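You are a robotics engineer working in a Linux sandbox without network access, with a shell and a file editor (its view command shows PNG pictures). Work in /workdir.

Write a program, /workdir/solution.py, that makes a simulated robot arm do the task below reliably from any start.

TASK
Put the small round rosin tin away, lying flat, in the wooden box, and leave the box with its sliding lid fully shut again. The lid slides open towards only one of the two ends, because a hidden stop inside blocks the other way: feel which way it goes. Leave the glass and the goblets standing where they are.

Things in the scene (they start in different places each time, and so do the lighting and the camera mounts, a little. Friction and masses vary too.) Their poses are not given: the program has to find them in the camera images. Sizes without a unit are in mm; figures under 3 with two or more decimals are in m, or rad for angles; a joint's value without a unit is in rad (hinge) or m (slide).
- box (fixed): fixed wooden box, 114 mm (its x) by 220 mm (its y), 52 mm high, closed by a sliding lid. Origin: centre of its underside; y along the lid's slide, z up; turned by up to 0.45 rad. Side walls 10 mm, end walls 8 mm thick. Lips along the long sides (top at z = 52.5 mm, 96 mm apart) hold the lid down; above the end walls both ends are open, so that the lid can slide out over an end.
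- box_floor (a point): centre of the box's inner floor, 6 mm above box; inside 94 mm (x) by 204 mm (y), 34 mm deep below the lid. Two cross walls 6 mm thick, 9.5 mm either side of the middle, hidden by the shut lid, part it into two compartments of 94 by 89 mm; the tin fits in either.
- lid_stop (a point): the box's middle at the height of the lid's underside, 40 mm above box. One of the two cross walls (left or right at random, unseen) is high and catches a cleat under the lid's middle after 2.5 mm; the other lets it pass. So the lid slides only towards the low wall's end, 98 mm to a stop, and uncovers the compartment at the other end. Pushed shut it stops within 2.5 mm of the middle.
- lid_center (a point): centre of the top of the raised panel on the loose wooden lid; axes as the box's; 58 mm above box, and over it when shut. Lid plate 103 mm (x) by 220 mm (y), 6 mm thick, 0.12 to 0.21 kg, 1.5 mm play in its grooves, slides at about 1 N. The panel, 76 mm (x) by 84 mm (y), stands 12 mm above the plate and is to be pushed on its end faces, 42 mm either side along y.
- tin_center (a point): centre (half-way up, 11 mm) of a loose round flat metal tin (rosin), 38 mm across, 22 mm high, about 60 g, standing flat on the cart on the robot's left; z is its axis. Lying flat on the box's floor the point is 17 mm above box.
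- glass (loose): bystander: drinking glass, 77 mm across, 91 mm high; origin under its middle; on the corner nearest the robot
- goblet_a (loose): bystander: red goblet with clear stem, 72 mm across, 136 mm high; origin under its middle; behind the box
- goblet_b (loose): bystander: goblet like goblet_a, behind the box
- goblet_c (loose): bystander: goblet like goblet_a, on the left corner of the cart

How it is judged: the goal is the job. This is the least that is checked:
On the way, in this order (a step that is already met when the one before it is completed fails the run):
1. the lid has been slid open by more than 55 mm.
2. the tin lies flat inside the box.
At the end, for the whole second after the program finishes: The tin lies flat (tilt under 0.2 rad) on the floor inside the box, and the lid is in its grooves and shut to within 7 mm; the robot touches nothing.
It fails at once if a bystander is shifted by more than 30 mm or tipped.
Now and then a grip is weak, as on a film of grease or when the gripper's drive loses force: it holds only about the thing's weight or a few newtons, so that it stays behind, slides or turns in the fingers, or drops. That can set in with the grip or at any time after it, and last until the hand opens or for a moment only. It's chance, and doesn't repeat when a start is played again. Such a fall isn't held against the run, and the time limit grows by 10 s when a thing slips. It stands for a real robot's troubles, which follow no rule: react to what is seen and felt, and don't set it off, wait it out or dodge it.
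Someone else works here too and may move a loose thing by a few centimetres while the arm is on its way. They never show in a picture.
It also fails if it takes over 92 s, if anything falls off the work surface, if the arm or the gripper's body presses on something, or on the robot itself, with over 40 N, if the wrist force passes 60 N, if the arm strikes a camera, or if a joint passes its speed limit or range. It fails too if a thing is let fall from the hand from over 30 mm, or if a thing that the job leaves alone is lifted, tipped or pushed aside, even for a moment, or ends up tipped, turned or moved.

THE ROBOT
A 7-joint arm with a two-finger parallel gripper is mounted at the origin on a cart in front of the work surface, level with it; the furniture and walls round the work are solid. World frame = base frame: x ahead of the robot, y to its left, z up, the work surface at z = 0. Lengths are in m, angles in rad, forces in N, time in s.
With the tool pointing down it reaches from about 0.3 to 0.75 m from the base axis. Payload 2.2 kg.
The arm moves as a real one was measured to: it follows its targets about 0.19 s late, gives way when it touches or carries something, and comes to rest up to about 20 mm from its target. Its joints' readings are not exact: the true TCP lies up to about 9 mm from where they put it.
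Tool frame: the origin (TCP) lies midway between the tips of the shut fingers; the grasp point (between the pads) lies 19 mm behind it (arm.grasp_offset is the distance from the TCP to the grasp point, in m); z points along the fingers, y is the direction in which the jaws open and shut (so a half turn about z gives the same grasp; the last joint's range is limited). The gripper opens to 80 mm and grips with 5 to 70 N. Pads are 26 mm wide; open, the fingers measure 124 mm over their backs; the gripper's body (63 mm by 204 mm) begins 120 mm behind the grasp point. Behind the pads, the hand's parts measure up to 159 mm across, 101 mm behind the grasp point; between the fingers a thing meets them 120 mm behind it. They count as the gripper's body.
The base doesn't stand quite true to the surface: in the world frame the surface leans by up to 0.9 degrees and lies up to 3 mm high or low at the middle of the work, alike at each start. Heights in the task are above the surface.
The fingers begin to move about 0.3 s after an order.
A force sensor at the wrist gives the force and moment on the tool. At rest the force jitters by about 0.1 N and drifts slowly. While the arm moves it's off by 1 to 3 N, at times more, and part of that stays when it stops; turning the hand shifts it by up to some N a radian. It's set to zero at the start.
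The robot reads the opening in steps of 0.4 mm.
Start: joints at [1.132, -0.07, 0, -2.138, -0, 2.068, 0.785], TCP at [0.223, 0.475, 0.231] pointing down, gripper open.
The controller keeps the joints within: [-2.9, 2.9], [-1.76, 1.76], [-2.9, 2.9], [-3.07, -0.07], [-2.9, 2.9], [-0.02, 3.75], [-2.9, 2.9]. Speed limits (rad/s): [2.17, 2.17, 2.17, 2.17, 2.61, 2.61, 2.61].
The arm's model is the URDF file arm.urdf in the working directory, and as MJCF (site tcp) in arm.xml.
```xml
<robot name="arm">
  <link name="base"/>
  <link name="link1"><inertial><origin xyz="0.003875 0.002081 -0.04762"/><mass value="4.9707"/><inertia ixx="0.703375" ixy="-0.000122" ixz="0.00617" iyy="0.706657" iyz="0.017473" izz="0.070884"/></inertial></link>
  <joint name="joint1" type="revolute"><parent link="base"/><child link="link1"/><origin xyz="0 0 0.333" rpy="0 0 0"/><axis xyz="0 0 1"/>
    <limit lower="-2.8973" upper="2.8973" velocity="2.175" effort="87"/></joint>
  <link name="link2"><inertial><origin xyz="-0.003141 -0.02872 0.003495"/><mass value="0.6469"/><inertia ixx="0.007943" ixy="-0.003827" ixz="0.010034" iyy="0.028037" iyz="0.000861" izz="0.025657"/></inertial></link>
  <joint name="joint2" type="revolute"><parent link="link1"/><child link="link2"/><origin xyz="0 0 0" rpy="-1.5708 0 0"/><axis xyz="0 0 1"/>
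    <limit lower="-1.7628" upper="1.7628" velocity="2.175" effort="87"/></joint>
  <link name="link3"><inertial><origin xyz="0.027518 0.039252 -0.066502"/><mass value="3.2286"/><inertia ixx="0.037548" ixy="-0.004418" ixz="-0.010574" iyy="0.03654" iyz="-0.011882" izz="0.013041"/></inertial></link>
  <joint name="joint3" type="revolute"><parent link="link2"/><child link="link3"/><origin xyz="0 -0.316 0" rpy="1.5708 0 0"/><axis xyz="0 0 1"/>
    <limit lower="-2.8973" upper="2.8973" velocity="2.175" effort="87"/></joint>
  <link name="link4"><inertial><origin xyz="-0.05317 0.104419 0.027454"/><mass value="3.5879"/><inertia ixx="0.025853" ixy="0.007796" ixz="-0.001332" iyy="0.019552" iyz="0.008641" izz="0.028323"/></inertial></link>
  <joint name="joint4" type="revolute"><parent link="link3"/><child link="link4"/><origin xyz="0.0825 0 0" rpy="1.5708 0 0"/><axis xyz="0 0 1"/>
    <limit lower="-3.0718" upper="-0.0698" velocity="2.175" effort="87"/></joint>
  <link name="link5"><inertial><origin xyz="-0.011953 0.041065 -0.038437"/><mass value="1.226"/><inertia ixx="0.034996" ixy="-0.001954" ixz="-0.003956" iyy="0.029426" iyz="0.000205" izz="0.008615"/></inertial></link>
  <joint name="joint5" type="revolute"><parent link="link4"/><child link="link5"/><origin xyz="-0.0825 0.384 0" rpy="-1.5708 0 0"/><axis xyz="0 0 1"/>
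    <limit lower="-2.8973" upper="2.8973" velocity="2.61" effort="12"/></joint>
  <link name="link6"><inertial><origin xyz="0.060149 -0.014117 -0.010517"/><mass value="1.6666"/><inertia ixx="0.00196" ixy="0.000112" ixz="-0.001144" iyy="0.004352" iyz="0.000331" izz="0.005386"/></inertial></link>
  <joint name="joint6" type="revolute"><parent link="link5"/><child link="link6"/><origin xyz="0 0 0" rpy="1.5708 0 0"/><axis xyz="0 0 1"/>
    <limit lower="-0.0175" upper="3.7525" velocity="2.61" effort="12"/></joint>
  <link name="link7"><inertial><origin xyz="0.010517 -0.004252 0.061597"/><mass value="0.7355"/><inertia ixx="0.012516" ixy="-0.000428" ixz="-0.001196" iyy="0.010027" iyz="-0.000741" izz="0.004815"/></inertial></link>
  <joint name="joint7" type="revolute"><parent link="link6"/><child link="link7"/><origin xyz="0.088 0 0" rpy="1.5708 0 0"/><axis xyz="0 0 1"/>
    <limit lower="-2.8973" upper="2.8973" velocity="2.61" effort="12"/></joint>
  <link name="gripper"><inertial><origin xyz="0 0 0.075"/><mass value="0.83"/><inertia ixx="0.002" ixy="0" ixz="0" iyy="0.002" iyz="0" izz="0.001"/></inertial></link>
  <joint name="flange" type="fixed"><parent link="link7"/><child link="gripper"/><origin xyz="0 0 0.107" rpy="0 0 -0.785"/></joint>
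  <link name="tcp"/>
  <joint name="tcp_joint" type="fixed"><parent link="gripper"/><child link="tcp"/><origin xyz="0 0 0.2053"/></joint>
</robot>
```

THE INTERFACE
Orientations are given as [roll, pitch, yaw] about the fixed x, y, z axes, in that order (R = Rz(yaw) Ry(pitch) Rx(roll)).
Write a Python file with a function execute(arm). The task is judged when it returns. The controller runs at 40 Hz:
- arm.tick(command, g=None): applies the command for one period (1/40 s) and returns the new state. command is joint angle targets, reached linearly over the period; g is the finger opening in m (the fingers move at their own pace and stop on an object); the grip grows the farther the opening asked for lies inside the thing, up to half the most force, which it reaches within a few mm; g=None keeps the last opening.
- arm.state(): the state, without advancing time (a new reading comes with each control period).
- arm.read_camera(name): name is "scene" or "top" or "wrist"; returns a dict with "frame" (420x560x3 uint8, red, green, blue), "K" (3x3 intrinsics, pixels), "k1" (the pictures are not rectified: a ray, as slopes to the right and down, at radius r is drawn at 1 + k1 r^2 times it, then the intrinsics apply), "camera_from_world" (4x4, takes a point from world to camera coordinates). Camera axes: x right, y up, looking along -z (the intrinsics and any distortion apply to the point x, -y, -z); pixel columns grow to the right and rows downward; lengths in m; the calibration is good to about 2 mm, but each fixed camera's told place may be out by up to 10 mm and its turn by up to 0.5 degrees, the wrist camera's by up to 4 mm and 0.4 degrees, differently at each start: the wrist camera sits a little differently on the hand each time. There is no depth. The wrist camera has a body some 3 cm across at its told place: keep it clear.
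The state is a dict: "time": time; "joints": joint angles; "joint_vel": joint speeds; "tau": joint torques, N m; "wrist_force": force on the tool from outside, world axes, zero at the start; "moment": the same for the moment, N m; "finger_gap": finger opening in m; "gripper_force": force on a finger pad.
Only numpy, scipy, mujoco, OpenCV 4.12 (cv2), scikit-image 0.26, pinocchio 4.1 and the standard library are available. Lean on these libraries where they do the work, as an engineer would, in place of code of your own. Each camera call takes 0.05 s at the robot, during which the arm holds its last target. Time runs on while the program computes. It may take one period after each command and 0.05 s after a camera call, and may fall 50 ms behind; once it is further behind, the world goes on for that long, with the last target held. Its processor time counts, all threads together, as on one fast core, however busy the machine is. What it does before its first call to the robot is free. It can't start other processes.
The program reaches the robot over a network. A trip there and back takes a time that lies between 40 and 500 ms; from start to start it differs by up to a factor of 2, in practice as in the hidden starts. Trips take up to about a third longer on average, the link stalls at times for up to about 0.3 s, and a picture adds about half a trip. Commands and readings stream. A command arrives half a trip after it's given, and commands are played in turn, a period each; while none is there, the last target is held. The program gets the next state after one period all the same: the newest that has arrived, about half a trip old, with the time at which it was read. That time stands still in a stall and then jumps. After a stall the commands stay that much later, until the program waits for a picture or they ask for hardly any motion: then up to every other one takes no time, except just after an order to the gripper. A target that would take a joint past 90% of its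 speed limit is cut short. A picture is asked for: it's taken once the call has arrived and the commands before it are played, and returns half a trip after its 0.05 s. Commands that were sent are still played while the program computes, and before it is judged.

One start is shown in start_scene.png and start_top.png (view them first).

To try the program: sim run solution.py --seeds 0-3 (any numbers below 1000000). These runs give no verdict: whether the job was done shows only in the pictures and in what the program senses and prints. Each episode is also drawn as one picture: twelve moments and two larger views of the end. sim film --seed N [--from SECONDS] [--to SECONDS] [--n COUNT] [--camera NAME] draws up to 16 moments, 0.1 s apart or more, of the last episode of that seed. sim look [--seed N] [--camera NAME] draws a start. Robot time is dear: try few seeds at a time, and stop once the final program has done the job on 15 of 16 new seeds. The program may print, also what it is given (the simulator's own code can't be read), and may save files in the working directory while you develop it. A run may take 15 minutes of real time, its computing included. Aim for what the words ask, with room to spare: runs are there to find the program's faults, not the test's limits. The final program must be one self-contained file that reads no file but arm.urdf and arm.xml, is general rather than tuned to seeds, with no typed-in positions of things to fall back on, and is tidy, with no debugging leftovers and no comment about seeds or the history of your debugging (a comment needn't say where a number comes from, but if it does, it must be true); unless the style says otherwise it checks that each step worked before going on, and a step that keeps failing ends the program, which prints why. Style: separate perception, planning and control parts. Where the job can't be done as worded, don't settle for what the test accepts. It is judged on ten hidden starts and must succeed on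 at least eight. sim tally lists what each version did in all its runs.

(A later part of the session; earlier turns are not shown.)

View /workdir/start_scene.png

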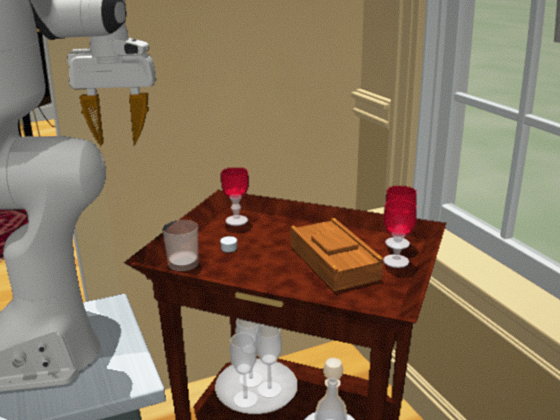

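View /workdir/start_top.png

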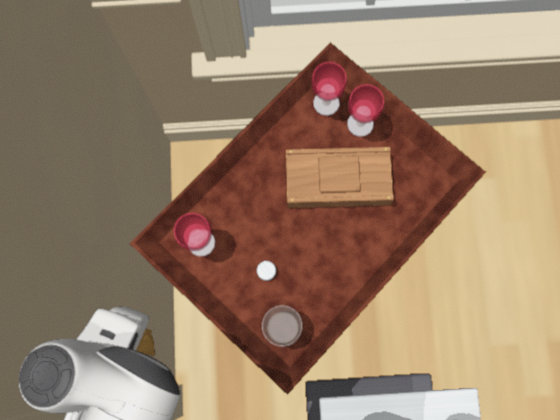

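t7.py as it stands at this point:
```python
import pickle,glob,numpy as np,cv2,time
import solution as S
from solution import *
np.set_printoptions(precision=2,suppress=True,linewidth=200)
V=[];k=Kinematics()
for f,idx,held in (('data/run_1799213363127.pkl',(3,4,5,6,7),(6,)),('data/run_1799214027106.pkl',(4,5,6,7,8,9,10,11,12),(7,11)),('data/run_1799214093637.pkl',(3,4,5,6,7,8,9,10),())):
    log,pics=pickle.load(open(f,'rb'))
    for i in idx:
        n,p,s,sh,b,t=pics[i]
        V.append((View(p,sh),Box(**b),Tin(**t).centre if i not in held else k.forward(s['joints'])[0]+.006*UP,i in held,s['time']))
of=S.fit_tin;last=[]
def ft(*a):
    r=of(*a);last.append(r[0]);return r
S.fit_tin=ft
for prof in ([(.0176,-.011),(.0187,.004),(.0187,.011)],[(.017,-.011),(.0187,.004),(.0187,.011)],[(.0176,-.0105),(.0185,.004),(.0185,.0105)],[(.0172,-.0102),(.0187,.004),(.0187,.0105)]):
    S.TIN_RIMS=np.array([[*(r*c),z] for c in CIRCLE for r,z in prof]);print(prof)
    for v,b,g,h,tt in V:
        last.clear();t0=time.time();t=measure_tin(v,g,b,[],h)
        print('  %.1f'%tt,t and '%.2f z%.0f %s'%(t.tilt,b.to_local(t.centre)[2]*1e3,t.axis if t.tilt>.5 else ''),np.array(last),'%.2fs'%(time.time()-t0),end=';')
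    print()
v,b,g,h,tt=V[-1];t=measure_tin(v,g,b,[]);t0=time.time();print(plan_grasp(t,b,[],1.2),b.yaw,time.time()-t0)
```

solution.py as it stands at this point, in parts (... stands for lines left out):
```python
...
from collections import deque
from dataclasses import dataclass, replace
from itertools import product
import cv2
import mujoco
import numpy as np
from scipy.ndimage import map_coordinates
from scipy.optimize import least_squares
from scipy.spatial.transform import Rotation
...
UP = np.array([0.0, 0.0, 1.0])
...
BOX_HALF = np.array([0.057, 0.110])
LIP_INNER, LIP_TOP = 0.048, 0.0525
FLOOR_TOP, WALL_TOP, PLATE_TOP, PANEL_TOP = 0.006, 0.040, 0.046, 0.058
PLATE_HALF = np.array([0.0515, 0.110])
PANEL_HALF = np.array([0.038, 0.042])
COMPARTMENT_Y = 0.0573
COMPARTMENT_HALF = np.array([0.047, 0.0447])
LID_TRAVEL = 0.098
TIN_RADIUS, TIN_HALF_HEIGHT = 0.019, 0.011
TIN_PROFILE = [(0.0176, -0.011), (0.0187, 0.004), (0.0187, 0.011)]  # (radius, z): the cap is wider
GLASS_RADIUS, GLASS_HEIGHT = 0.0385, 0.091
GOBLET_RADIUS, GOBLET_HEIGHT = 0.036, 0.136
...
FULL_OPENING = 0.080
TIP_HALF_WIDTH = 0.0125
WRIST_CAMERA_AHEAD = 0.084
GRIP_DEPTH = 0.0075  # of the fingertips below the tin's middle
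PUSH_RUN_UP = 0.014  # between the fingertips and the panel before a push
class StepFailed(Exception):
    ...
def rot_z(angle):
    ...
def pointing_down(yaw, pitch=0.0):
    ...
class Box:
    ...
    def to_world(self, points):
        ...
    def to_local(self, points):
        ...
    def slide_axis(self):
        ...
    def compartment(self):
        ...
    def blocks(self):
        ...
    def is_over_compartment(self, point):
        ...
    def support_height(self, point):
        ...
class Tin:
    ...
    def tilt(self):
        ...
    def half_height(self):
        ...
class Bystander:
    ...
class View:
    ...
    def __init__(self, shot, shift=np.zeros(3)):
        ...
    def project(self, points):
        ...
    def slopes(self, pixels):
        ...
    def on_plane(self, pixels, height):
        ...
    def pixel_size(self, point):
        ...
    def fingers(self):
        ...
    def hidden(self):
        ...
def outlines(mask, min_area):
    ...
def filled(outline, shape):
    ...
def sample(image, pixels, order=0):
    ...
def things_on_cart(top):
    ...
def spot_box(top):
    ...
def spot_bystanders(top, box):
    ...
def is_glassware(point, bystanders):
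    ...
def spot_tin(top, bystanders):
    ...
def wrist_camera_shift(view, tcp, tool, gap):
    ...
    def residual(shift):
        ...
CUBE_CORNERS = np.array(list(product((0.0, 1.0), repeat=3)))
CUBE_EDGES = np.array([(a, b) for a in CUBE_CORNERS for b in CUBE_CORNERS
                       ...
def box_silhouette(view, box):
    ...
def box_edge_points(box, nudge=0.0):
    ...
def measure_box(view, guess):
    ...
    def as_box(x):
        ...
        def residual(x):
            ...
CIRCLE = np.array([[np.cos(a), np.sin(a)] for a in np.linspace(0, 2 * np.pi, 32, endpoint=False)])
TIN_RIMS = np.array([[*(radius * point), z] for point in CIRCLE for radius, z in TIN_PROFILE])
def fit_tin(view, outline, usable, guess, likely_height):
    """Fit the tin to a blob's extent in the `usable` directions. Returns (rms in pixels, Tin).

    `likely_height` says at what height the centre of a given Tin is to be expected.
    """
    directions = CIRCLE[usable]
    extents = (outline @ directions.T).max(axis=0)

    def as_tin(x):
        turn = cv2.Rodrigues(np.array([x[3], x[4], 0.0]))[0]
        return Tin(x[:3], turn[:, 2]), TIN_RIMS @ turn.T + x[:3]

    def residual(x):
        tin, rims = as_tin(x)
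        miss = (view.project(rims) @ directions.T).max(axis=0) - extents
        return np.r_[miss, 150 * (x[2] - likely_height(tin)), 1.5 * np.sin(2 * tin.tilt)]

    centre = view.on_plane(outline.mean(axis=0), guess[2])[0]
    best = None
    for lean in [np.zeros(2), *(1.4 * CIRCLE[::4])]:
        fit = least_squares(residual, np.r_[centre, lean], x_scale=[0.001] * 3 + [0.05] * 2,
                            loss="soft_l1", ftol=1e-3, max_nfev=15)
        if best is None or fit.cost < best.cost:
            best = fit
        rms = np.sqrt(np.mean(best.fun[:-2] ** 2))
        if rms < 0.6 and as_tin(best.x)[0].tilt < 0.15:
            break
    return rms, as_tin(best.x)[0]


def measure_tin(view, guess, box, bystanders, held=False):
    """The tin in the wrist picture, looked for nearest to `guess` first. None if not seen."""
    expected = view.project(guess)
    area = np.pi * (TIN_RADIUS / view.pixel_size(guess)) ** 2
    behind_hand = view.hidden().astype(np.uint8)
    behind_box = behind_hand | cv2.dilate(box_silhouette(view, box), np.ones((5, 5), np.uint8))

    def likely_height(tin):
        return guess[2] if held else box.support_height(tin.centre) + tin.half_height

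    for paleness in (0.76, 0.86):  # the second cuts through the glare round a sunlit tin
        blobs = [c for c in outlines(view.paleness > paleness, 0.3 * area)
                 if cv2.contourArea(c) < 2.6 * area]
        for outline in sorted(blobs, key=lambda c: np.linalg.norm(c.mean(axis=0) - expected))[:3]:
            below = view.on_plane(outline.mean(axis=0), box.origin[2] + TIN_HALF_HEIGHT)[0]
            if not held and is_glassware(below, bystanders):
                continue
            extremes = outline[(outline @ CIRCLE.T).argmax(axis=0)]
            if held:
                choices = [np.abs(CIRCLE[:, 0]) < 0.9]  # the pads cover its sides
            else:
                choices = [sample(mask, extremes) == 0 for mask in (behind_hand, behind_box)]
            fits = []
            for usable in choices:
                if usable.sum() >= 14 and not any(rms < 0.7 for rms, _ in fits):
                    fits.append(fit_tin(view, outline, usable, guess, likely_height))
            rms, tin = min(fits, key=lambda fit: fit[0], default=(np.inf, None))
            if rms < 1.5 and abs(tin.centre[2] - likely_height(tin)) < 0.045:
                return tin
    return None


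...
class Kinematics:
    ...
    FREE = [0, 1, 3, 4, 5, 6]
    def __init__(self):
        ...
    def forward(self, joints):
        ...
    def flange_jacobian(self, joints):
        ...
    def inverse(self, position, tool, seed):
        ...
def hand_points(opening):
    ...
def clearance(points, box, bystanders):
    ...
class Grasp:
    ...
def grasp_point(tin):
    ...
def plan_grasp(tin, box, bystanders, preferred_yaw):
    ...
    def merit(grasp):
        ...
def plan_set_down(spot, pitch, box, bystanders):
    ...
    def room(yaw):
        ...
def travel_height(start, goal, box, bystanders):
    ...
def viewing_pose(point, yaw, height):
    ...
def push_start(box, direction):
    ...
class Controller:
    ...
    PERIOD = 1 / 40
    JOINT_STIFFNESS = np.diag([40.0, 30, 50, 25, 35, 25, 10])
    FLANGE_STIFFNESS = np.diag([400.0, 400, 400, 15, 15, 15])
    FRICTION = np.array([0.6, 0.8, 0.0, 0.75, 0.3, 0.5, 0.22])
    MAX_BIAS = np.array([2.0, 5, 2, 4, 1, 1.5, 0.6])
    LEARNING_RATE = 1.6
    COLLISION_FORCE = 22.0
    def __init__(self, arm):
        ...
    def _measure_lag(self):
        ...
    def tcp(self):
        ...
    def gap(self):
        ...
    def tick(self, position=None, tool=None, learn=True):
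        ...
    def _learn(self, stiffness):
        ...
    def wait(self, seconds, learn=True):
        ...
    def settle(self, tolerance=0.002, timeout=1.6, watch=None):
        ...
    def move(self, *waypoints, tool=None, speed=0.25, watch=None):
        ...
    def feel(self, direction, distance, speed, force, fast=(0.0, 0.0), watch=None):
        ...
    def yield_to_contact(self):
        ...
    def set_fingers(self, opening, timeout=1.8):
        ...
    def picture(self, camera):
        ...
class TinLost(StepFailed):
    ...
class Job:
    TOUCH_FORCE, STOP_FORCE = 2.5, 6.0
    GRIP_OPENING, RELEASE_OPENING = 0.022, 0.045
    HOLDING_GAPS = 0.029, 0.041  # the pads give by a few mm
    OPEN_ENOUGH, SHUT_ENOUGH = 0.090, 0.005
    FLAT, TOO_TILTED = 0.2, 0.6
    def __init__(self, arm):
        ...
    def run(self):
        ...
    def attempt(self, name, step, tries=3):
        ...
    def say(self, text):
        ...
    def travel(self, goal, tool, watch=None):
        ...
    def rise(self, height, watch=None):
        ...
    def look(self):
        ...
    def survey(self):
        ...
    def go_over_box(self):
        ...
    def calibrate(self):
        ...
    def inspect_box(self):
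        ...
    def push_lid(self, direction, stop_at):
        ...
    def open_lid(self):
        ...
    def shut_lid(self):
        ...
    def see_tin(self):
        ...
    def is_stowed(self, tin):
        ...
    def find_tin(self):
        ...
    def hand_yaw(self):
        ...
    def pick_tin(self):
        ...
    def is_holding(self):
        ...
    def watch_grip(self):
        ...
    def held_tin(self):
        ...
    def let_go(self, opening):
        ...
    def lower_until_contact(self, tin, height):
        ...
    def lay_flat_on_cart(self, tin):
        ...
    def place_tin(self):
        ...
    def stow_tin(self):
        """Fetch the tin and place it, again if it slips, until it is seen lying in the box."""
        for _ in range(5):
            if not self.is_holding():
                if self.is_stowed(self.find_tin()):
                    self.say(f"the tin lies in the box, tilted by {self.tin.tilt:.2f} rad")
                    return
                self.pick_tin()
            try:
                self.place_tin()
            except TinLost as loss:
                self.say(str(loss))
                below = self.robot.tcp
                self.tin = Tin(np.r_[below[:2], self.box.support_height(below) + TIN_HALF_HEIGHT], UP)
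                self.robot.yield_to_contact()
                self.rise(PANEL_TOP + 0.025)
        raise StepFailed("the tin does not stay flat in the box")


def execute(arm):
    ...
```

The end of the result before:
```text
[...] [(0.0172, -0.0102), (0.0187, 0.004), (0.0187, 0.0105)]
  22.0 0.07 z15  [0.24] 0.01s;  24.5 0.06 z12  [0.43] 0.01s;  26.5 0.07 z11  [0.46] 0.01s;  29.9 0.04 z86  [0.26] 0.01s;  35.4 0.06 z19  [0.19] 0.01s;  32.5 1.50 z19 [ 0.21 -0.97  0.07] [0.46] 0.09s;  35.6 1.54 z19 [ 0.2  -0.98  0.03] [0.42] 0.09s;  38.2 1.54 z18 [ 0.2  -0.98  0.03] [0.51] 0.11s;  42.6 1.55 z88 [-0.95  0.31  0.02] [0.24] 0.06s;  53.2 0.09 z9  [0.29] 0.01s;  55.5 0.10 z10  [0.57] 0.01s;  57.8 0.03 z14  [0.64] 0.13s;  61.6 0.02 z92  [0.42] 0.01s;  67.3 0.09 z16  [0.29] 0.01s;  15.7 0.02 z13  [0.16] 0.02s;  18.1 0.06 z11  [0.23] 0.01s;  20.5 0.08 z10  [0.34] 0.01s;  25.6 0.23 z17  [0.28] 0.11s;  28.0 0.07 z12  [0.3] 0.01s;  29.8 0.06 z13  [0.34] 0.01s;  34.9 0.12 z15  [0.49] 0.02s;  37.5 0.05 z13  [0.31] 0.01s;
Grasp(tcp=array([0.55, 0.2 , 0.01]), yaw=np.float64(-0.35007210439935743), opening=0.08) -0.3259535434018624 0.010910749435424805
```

```bash
cd /workdir; cat > ed3.py <<'E'
exec(open('ed.py').read().split("rep('''")[0])
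between('    centre = view.on_plane(outline.mean(axis=0), guess[2])','def measure_tin','''    def rms(fit):
        return np.sqrt(np.mean(fit.fun[:-2] ** 2))

    centre = view.on_plane(outline.mean(axis=0), guess[2])[0]
    options = dict(loss="soft_l1", ftol=1e-3, max_nfev=15)
    flat = least_squares(lambda x: residual(np.r_[x, 0, 0]), centre, x_scale=0.001, **options)
    if rms(flat) < 0.6:
        return rms(flat), Tin(flat.x, UP)
    fits = [least_squares(residual, np.r_[centre, lean], x_scale=[0.001] * 3 + [0.05] * 2, **options)
            for lean in [np.zeros(2), *(1.4 * CIRCLE[::4])]]
    best = min(fits, key=lambda fit: fit.cost)
    return rms(best), as_tin(best.x)[0]


''')
rep('''self.say(f"the tin lies in the box, tilted by {self.tin.tilt:.2f} rad")''','''self.say("the tin is seen lying flat in the box")''')
open('solution.py','w').write(s)
E
python3 ed3.py; python3 t7.py | head -2
(cat solution.py inj_drop.txt wrap.txt; echo "XDROP=-0.155") > dev_d.py; (cat solution.py inj_drop.txt wrap.txt; echo "XDROP=-0.10") > dev_d2.py;  sim run dev_d.py --seeds 5 | grep -v -e ' box \['; sim run dev_d2.py --seeds 4-5 | grep -v -e ' box \['
```

```text
[(0.0176, -0.011), (0.0187, 0.004), (0.0187, 0.011)]
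  22.0 0.00 z14  [0.25] 0.02s;  24.5 0.00 z10  [0.43] 0.01s;  26.5 0.00 z9  [0.45] 0.01s;  29.9 0.00 z83  [0.26] 0.01s;  35.4 0.00 z19  [0.21] 0.01s;  32.5 1.54 z12 [ 0.21 -0.98  0.03] [0.46] 0.21s;  35.6 1.51 z15 [ 0.2  -0.98  0.06] [0.35] 0.20s;  38.2 1.50 z15 [ 0.2  -0.98  0.07] [0.42] 0.18s;  42.6 1.52 z83 [-0.95  0.31  0.05] [0.15] 0.12s;  53.2 0.00 z9  [0.34] 0.01s;  55.5 0.00 z9  [0.52] 0.01s;  57.8 0.00 z9  [0.57] 0.01s;  61.6 0.00 z89  [0.4] 0.01s;  67.3 0.00 z17  [0.33] 0.01s;  15.7 0.00 z13  [0.16] 0.01s;  18.1 0.00 z9  [0.26] 0.01s;  20.5 0.00 z9  [0.34] 0.02s;  25.6 0.00 z16  [0.24] 0.02s;  28.0 0.00 z11  [0.35] 0.01s;  29.8 0.00 z11  [0.38] 0.01s;  34.9 0.00 z15  [0.56] 0.01s;  37.5 0.00 z11  [0.37] 0.02s;
seed 5: ran (60.23 s, 1.71 s of it while the program computed)
  peaks (forces smoothed over 0.04 s; joint_speed as a share of its limit): {'wrist_N': 21.09, 'joint_speed': 0.61}
  printed:
    [  6.6 s]    . feel True [ 0.2 69.8 45.7]
    [ 10.8 s]    . feel True [ -0.8 -44.3  52. ]
    [ 10.8 s] pushed the lid to -98 mm, stop felt
    [ 14.0 s] the lid is open: seen at -99.4 mm
    [ 15.9 s]    . tin (array([426.2, 263.3,  18.2]), array([-210.4,   75.8,   12.6]), 0.0, 'rel', array([ 58.3,   1.9, 109.2]))
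    [ 18.3 s]    . tin (array([426.2, 263.6,  15.2]), array([-210.4,   76. ,    9.5]), 0.0, 'rel', array([-0.7, -0.6, 26. ]))
    [ 20.1 s]    . feel False [-210.6   75.9    7.3]
    [ 20.7 s]    . tin (array([425.8, 263.6,  14.5]), array([-210.8,   75.9,    8.9]), 0.0, 'rel', array([-1. , -0. , -3.2]))
    [ 22.9 s] INJECT
    [ 23.5 s] the tin slipped out of the fingers
    [ 26.0 s]    . tin (array([539.2, 177.4,  17.1]), array([-75.8,  30.5,  11.5]), 0.0, 'rel', array([ 24. , -15. , 114.4]))
    [ 28.8 s]    . tin (array([531.3, 182.2,   5.5]), array([-84.8,  32.5,  -0.1]), 0.5, 'rel', array([-7.1, -3.2, 35.3]))
    [ 28.8 s] the tin does not lie as expected
    [ 30.3 s]    . tin (array([530.5, 177.4,   2.4]), array([-84. ,  27.7,  -3.2]), 0.83, 'rel', array([-3.3,  5.1, 37.9]))
    [ 30.3 s] the tin does not lie as expected
    [ 33.8 s]    . tin (array([539.2, 178. ,  16.7]), array([-76. ,  31.1,  11.1]), 0.0, 'rel', array([20.7, -5. , 22.1]))
    [ 33.8 s] the tin does not lie as expected
    [ 36.2 s]    . tin (array([529.4, 181.9,   2.1]), array([-86.6,  31.7,  -3.5]), 0.58, 'rel', array([-12. ,  -2.3,  40.2]))
    [ 36.2 s] the tin does not lie as expected
    [ 36.2 s] put the tin in: the fingers did not get round the tin
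    [ 38.1 s]    . tin (array([539.3, 178.9,  20.5]), array([-76.2,  32. ,  14.9]), 0.0, 'rel', array([64.4,  0.1, 96.2]))
    [ 40.0 s]    . tin (array([528.8, 183.8,  -1.8]), array([-87.7,  33.3,  -7.5]), 0.63, 'rel', array([-10.9,  -3.1,  46.7]))
    [ 40.0 s] the tin does not lie as expected
    [ 43.1 s]    . tin (array([538.7, 177.8,  16.7]), array([-76.4,  30.7,  11.1]), 0.0, 'rel', array([31. , -1.8, 23.1]))
    [ 43.1 s] the tin does not lie as expected
    [ 45.9 s]    . tin None
    [ 48.0 s]    . feel False [-79.3  28.5   5.2]
    [ 48.6 s]    . tin None
    [ 53.0 s]    . tin (array([621.5, 179.5,  92.7]), array([ 1.6, 58.8, 87.1]), 0.0, 'rel', array([ 0.2, -0.3, -4.9]))
    [ 55.7 s]    . feel True [-0.2 57.1 12. ]
    [ 58.6 s]    . tin (array([621.1, 178.5,  25. ]), array([ 1.5, 57.7, 19.4]), 0.0, 'rel', array([ 55.1,  -3.7, 102.4]))
    [ 58.6 s] the tin is seen lying flat in the box
    [ 58.6 s] done: the tin lies in the box and the lid is shut
    data/run_1799214305354.pkl
seed 5 drawn, picture: /workdir/pics/film_16_5.png
1 run
seed 4: ran (33.03 s, 0.05 s of it while the program computed)
  peaks (forces smoothed over 0.04 s; joint_speed as a share of its limit): {'wrist_N': 8.11, 'joint_speed': 0.61}
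  printed:
    [  6.7 s]    . feel True [ 0.4 70.1 46. ]
    [  9.2 s]    . feel True [ 0.6 51.  51.3]
    [  9.2 s] pushed the lid to -4 mm, stop felt
    [ 13.1 s]    . feel True [ -0.5 -68.5  46.7]
    [ 17.6 s]    . feel True [-0.1 43.2 51.3]
    [ 17.6 s] pushed the lid to +98 mm, stop felt
    [ 20.8 s] the lid is open: seen at +97.5 mm
    [ 22.7 s]    . tin (array([447.6, 228.5,  20.2]), array([-198.2,   48. ,   13.8]), 0.0, 'rel', array([ 63.5,  11.3, 108. ]))
    [ 24.7 s]    . tin (array([448.5, 228.4,  16.5]), array([-197.4,   48.3,   10.1]), 0.0, 'rel', array([ 1.7, -0. , 27.3]))
    [ 26.5 s]    . feel False [-196.7   48.1    4.1]
    [ 26.9 s]    . tin (array([448.4, 228.4,  15.9]), array([-197.5,   48.2,    9.5]), 0.0, 'rel', array([-1. , -0.9, -5.2]))
    [ 29.3 s] INJECT
    [ 29.9 s] the tin slipped out of the fingers
    [ 31.4 s]    . tin (array([617.1,  63.9,  25.3]), array([ 23.4, -33.9,  18.9]), 0.0, 'rel', array([ 76.4, -24.8, 102.6]))
    [ 31.4 s] the tin is seen lying flat in the box
    [ 31.4 s] done: the tin lies in the box and the lid is shut
    data/run_1799214342016.pkl
seed 5: ran (26.86 s, 0.05 s of it while the program computed)
  peaks (forces smoothed over 0.04 s; joint_speed as a share of its limit): {'wrist_N': 7.48, 'joint_speed': 0.59}
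  printed:
    [  6.7 s]    . feel True [ 0.2 69.8 45.7]
    [ 10.8 s]    . feel True [ -0.8 -44.3  52. ]
    [ 10.8 s] pushed the lid to -98 mm, stop felt
    [ 14.0 s] the lid is open: seen at -99.4 mm
    [ 15.9 s]    . tin (array([426.2, 263.3,  18.2]), array([-210.4,   75.8,   12.6]), 0.0, 'rel', array([ 58.3,   1.9, 109.2]))
    [ 18.3 s]    . tin (array([426.2, 263.6,  15.2]), array([-210.4,   76. ,    9.5]), 0.0, 'rel', array([-0.7, -0.6, 26. ]))
    [ 20.1 s]    . feel False [-210.6   75.9    7.3]
    [ 20.7 s]    . tin (array([425.8, 263.6,  14.5]), array([-210.8,   75.9,    8.9]), 0.0, 'rel', array([-1. , -0. , -3.2]))
    [ 23.1 s] INJECT
    [ 23.7 s] the tin slipped out of the fingers
    [ 25.2 s]    . tin (array([620.8, 178.3,  22.2]), array([ 1.3, 57.4, 16.6]), 0.0, 'rel', array([ 54.9,  -0.2, 104. ]))
    [ 25.2 s] the tin is seen lying flat in the box
    [ 25.2 s] done: the tin lies in the box and the lid is shut
    data/run_1799214337635.pkl
seed 4 drawn, picture: /workdir/pics/film_18_4.png
seed 5 drawn, picture: /workdir/pics/film_18_5.png
2 run
```

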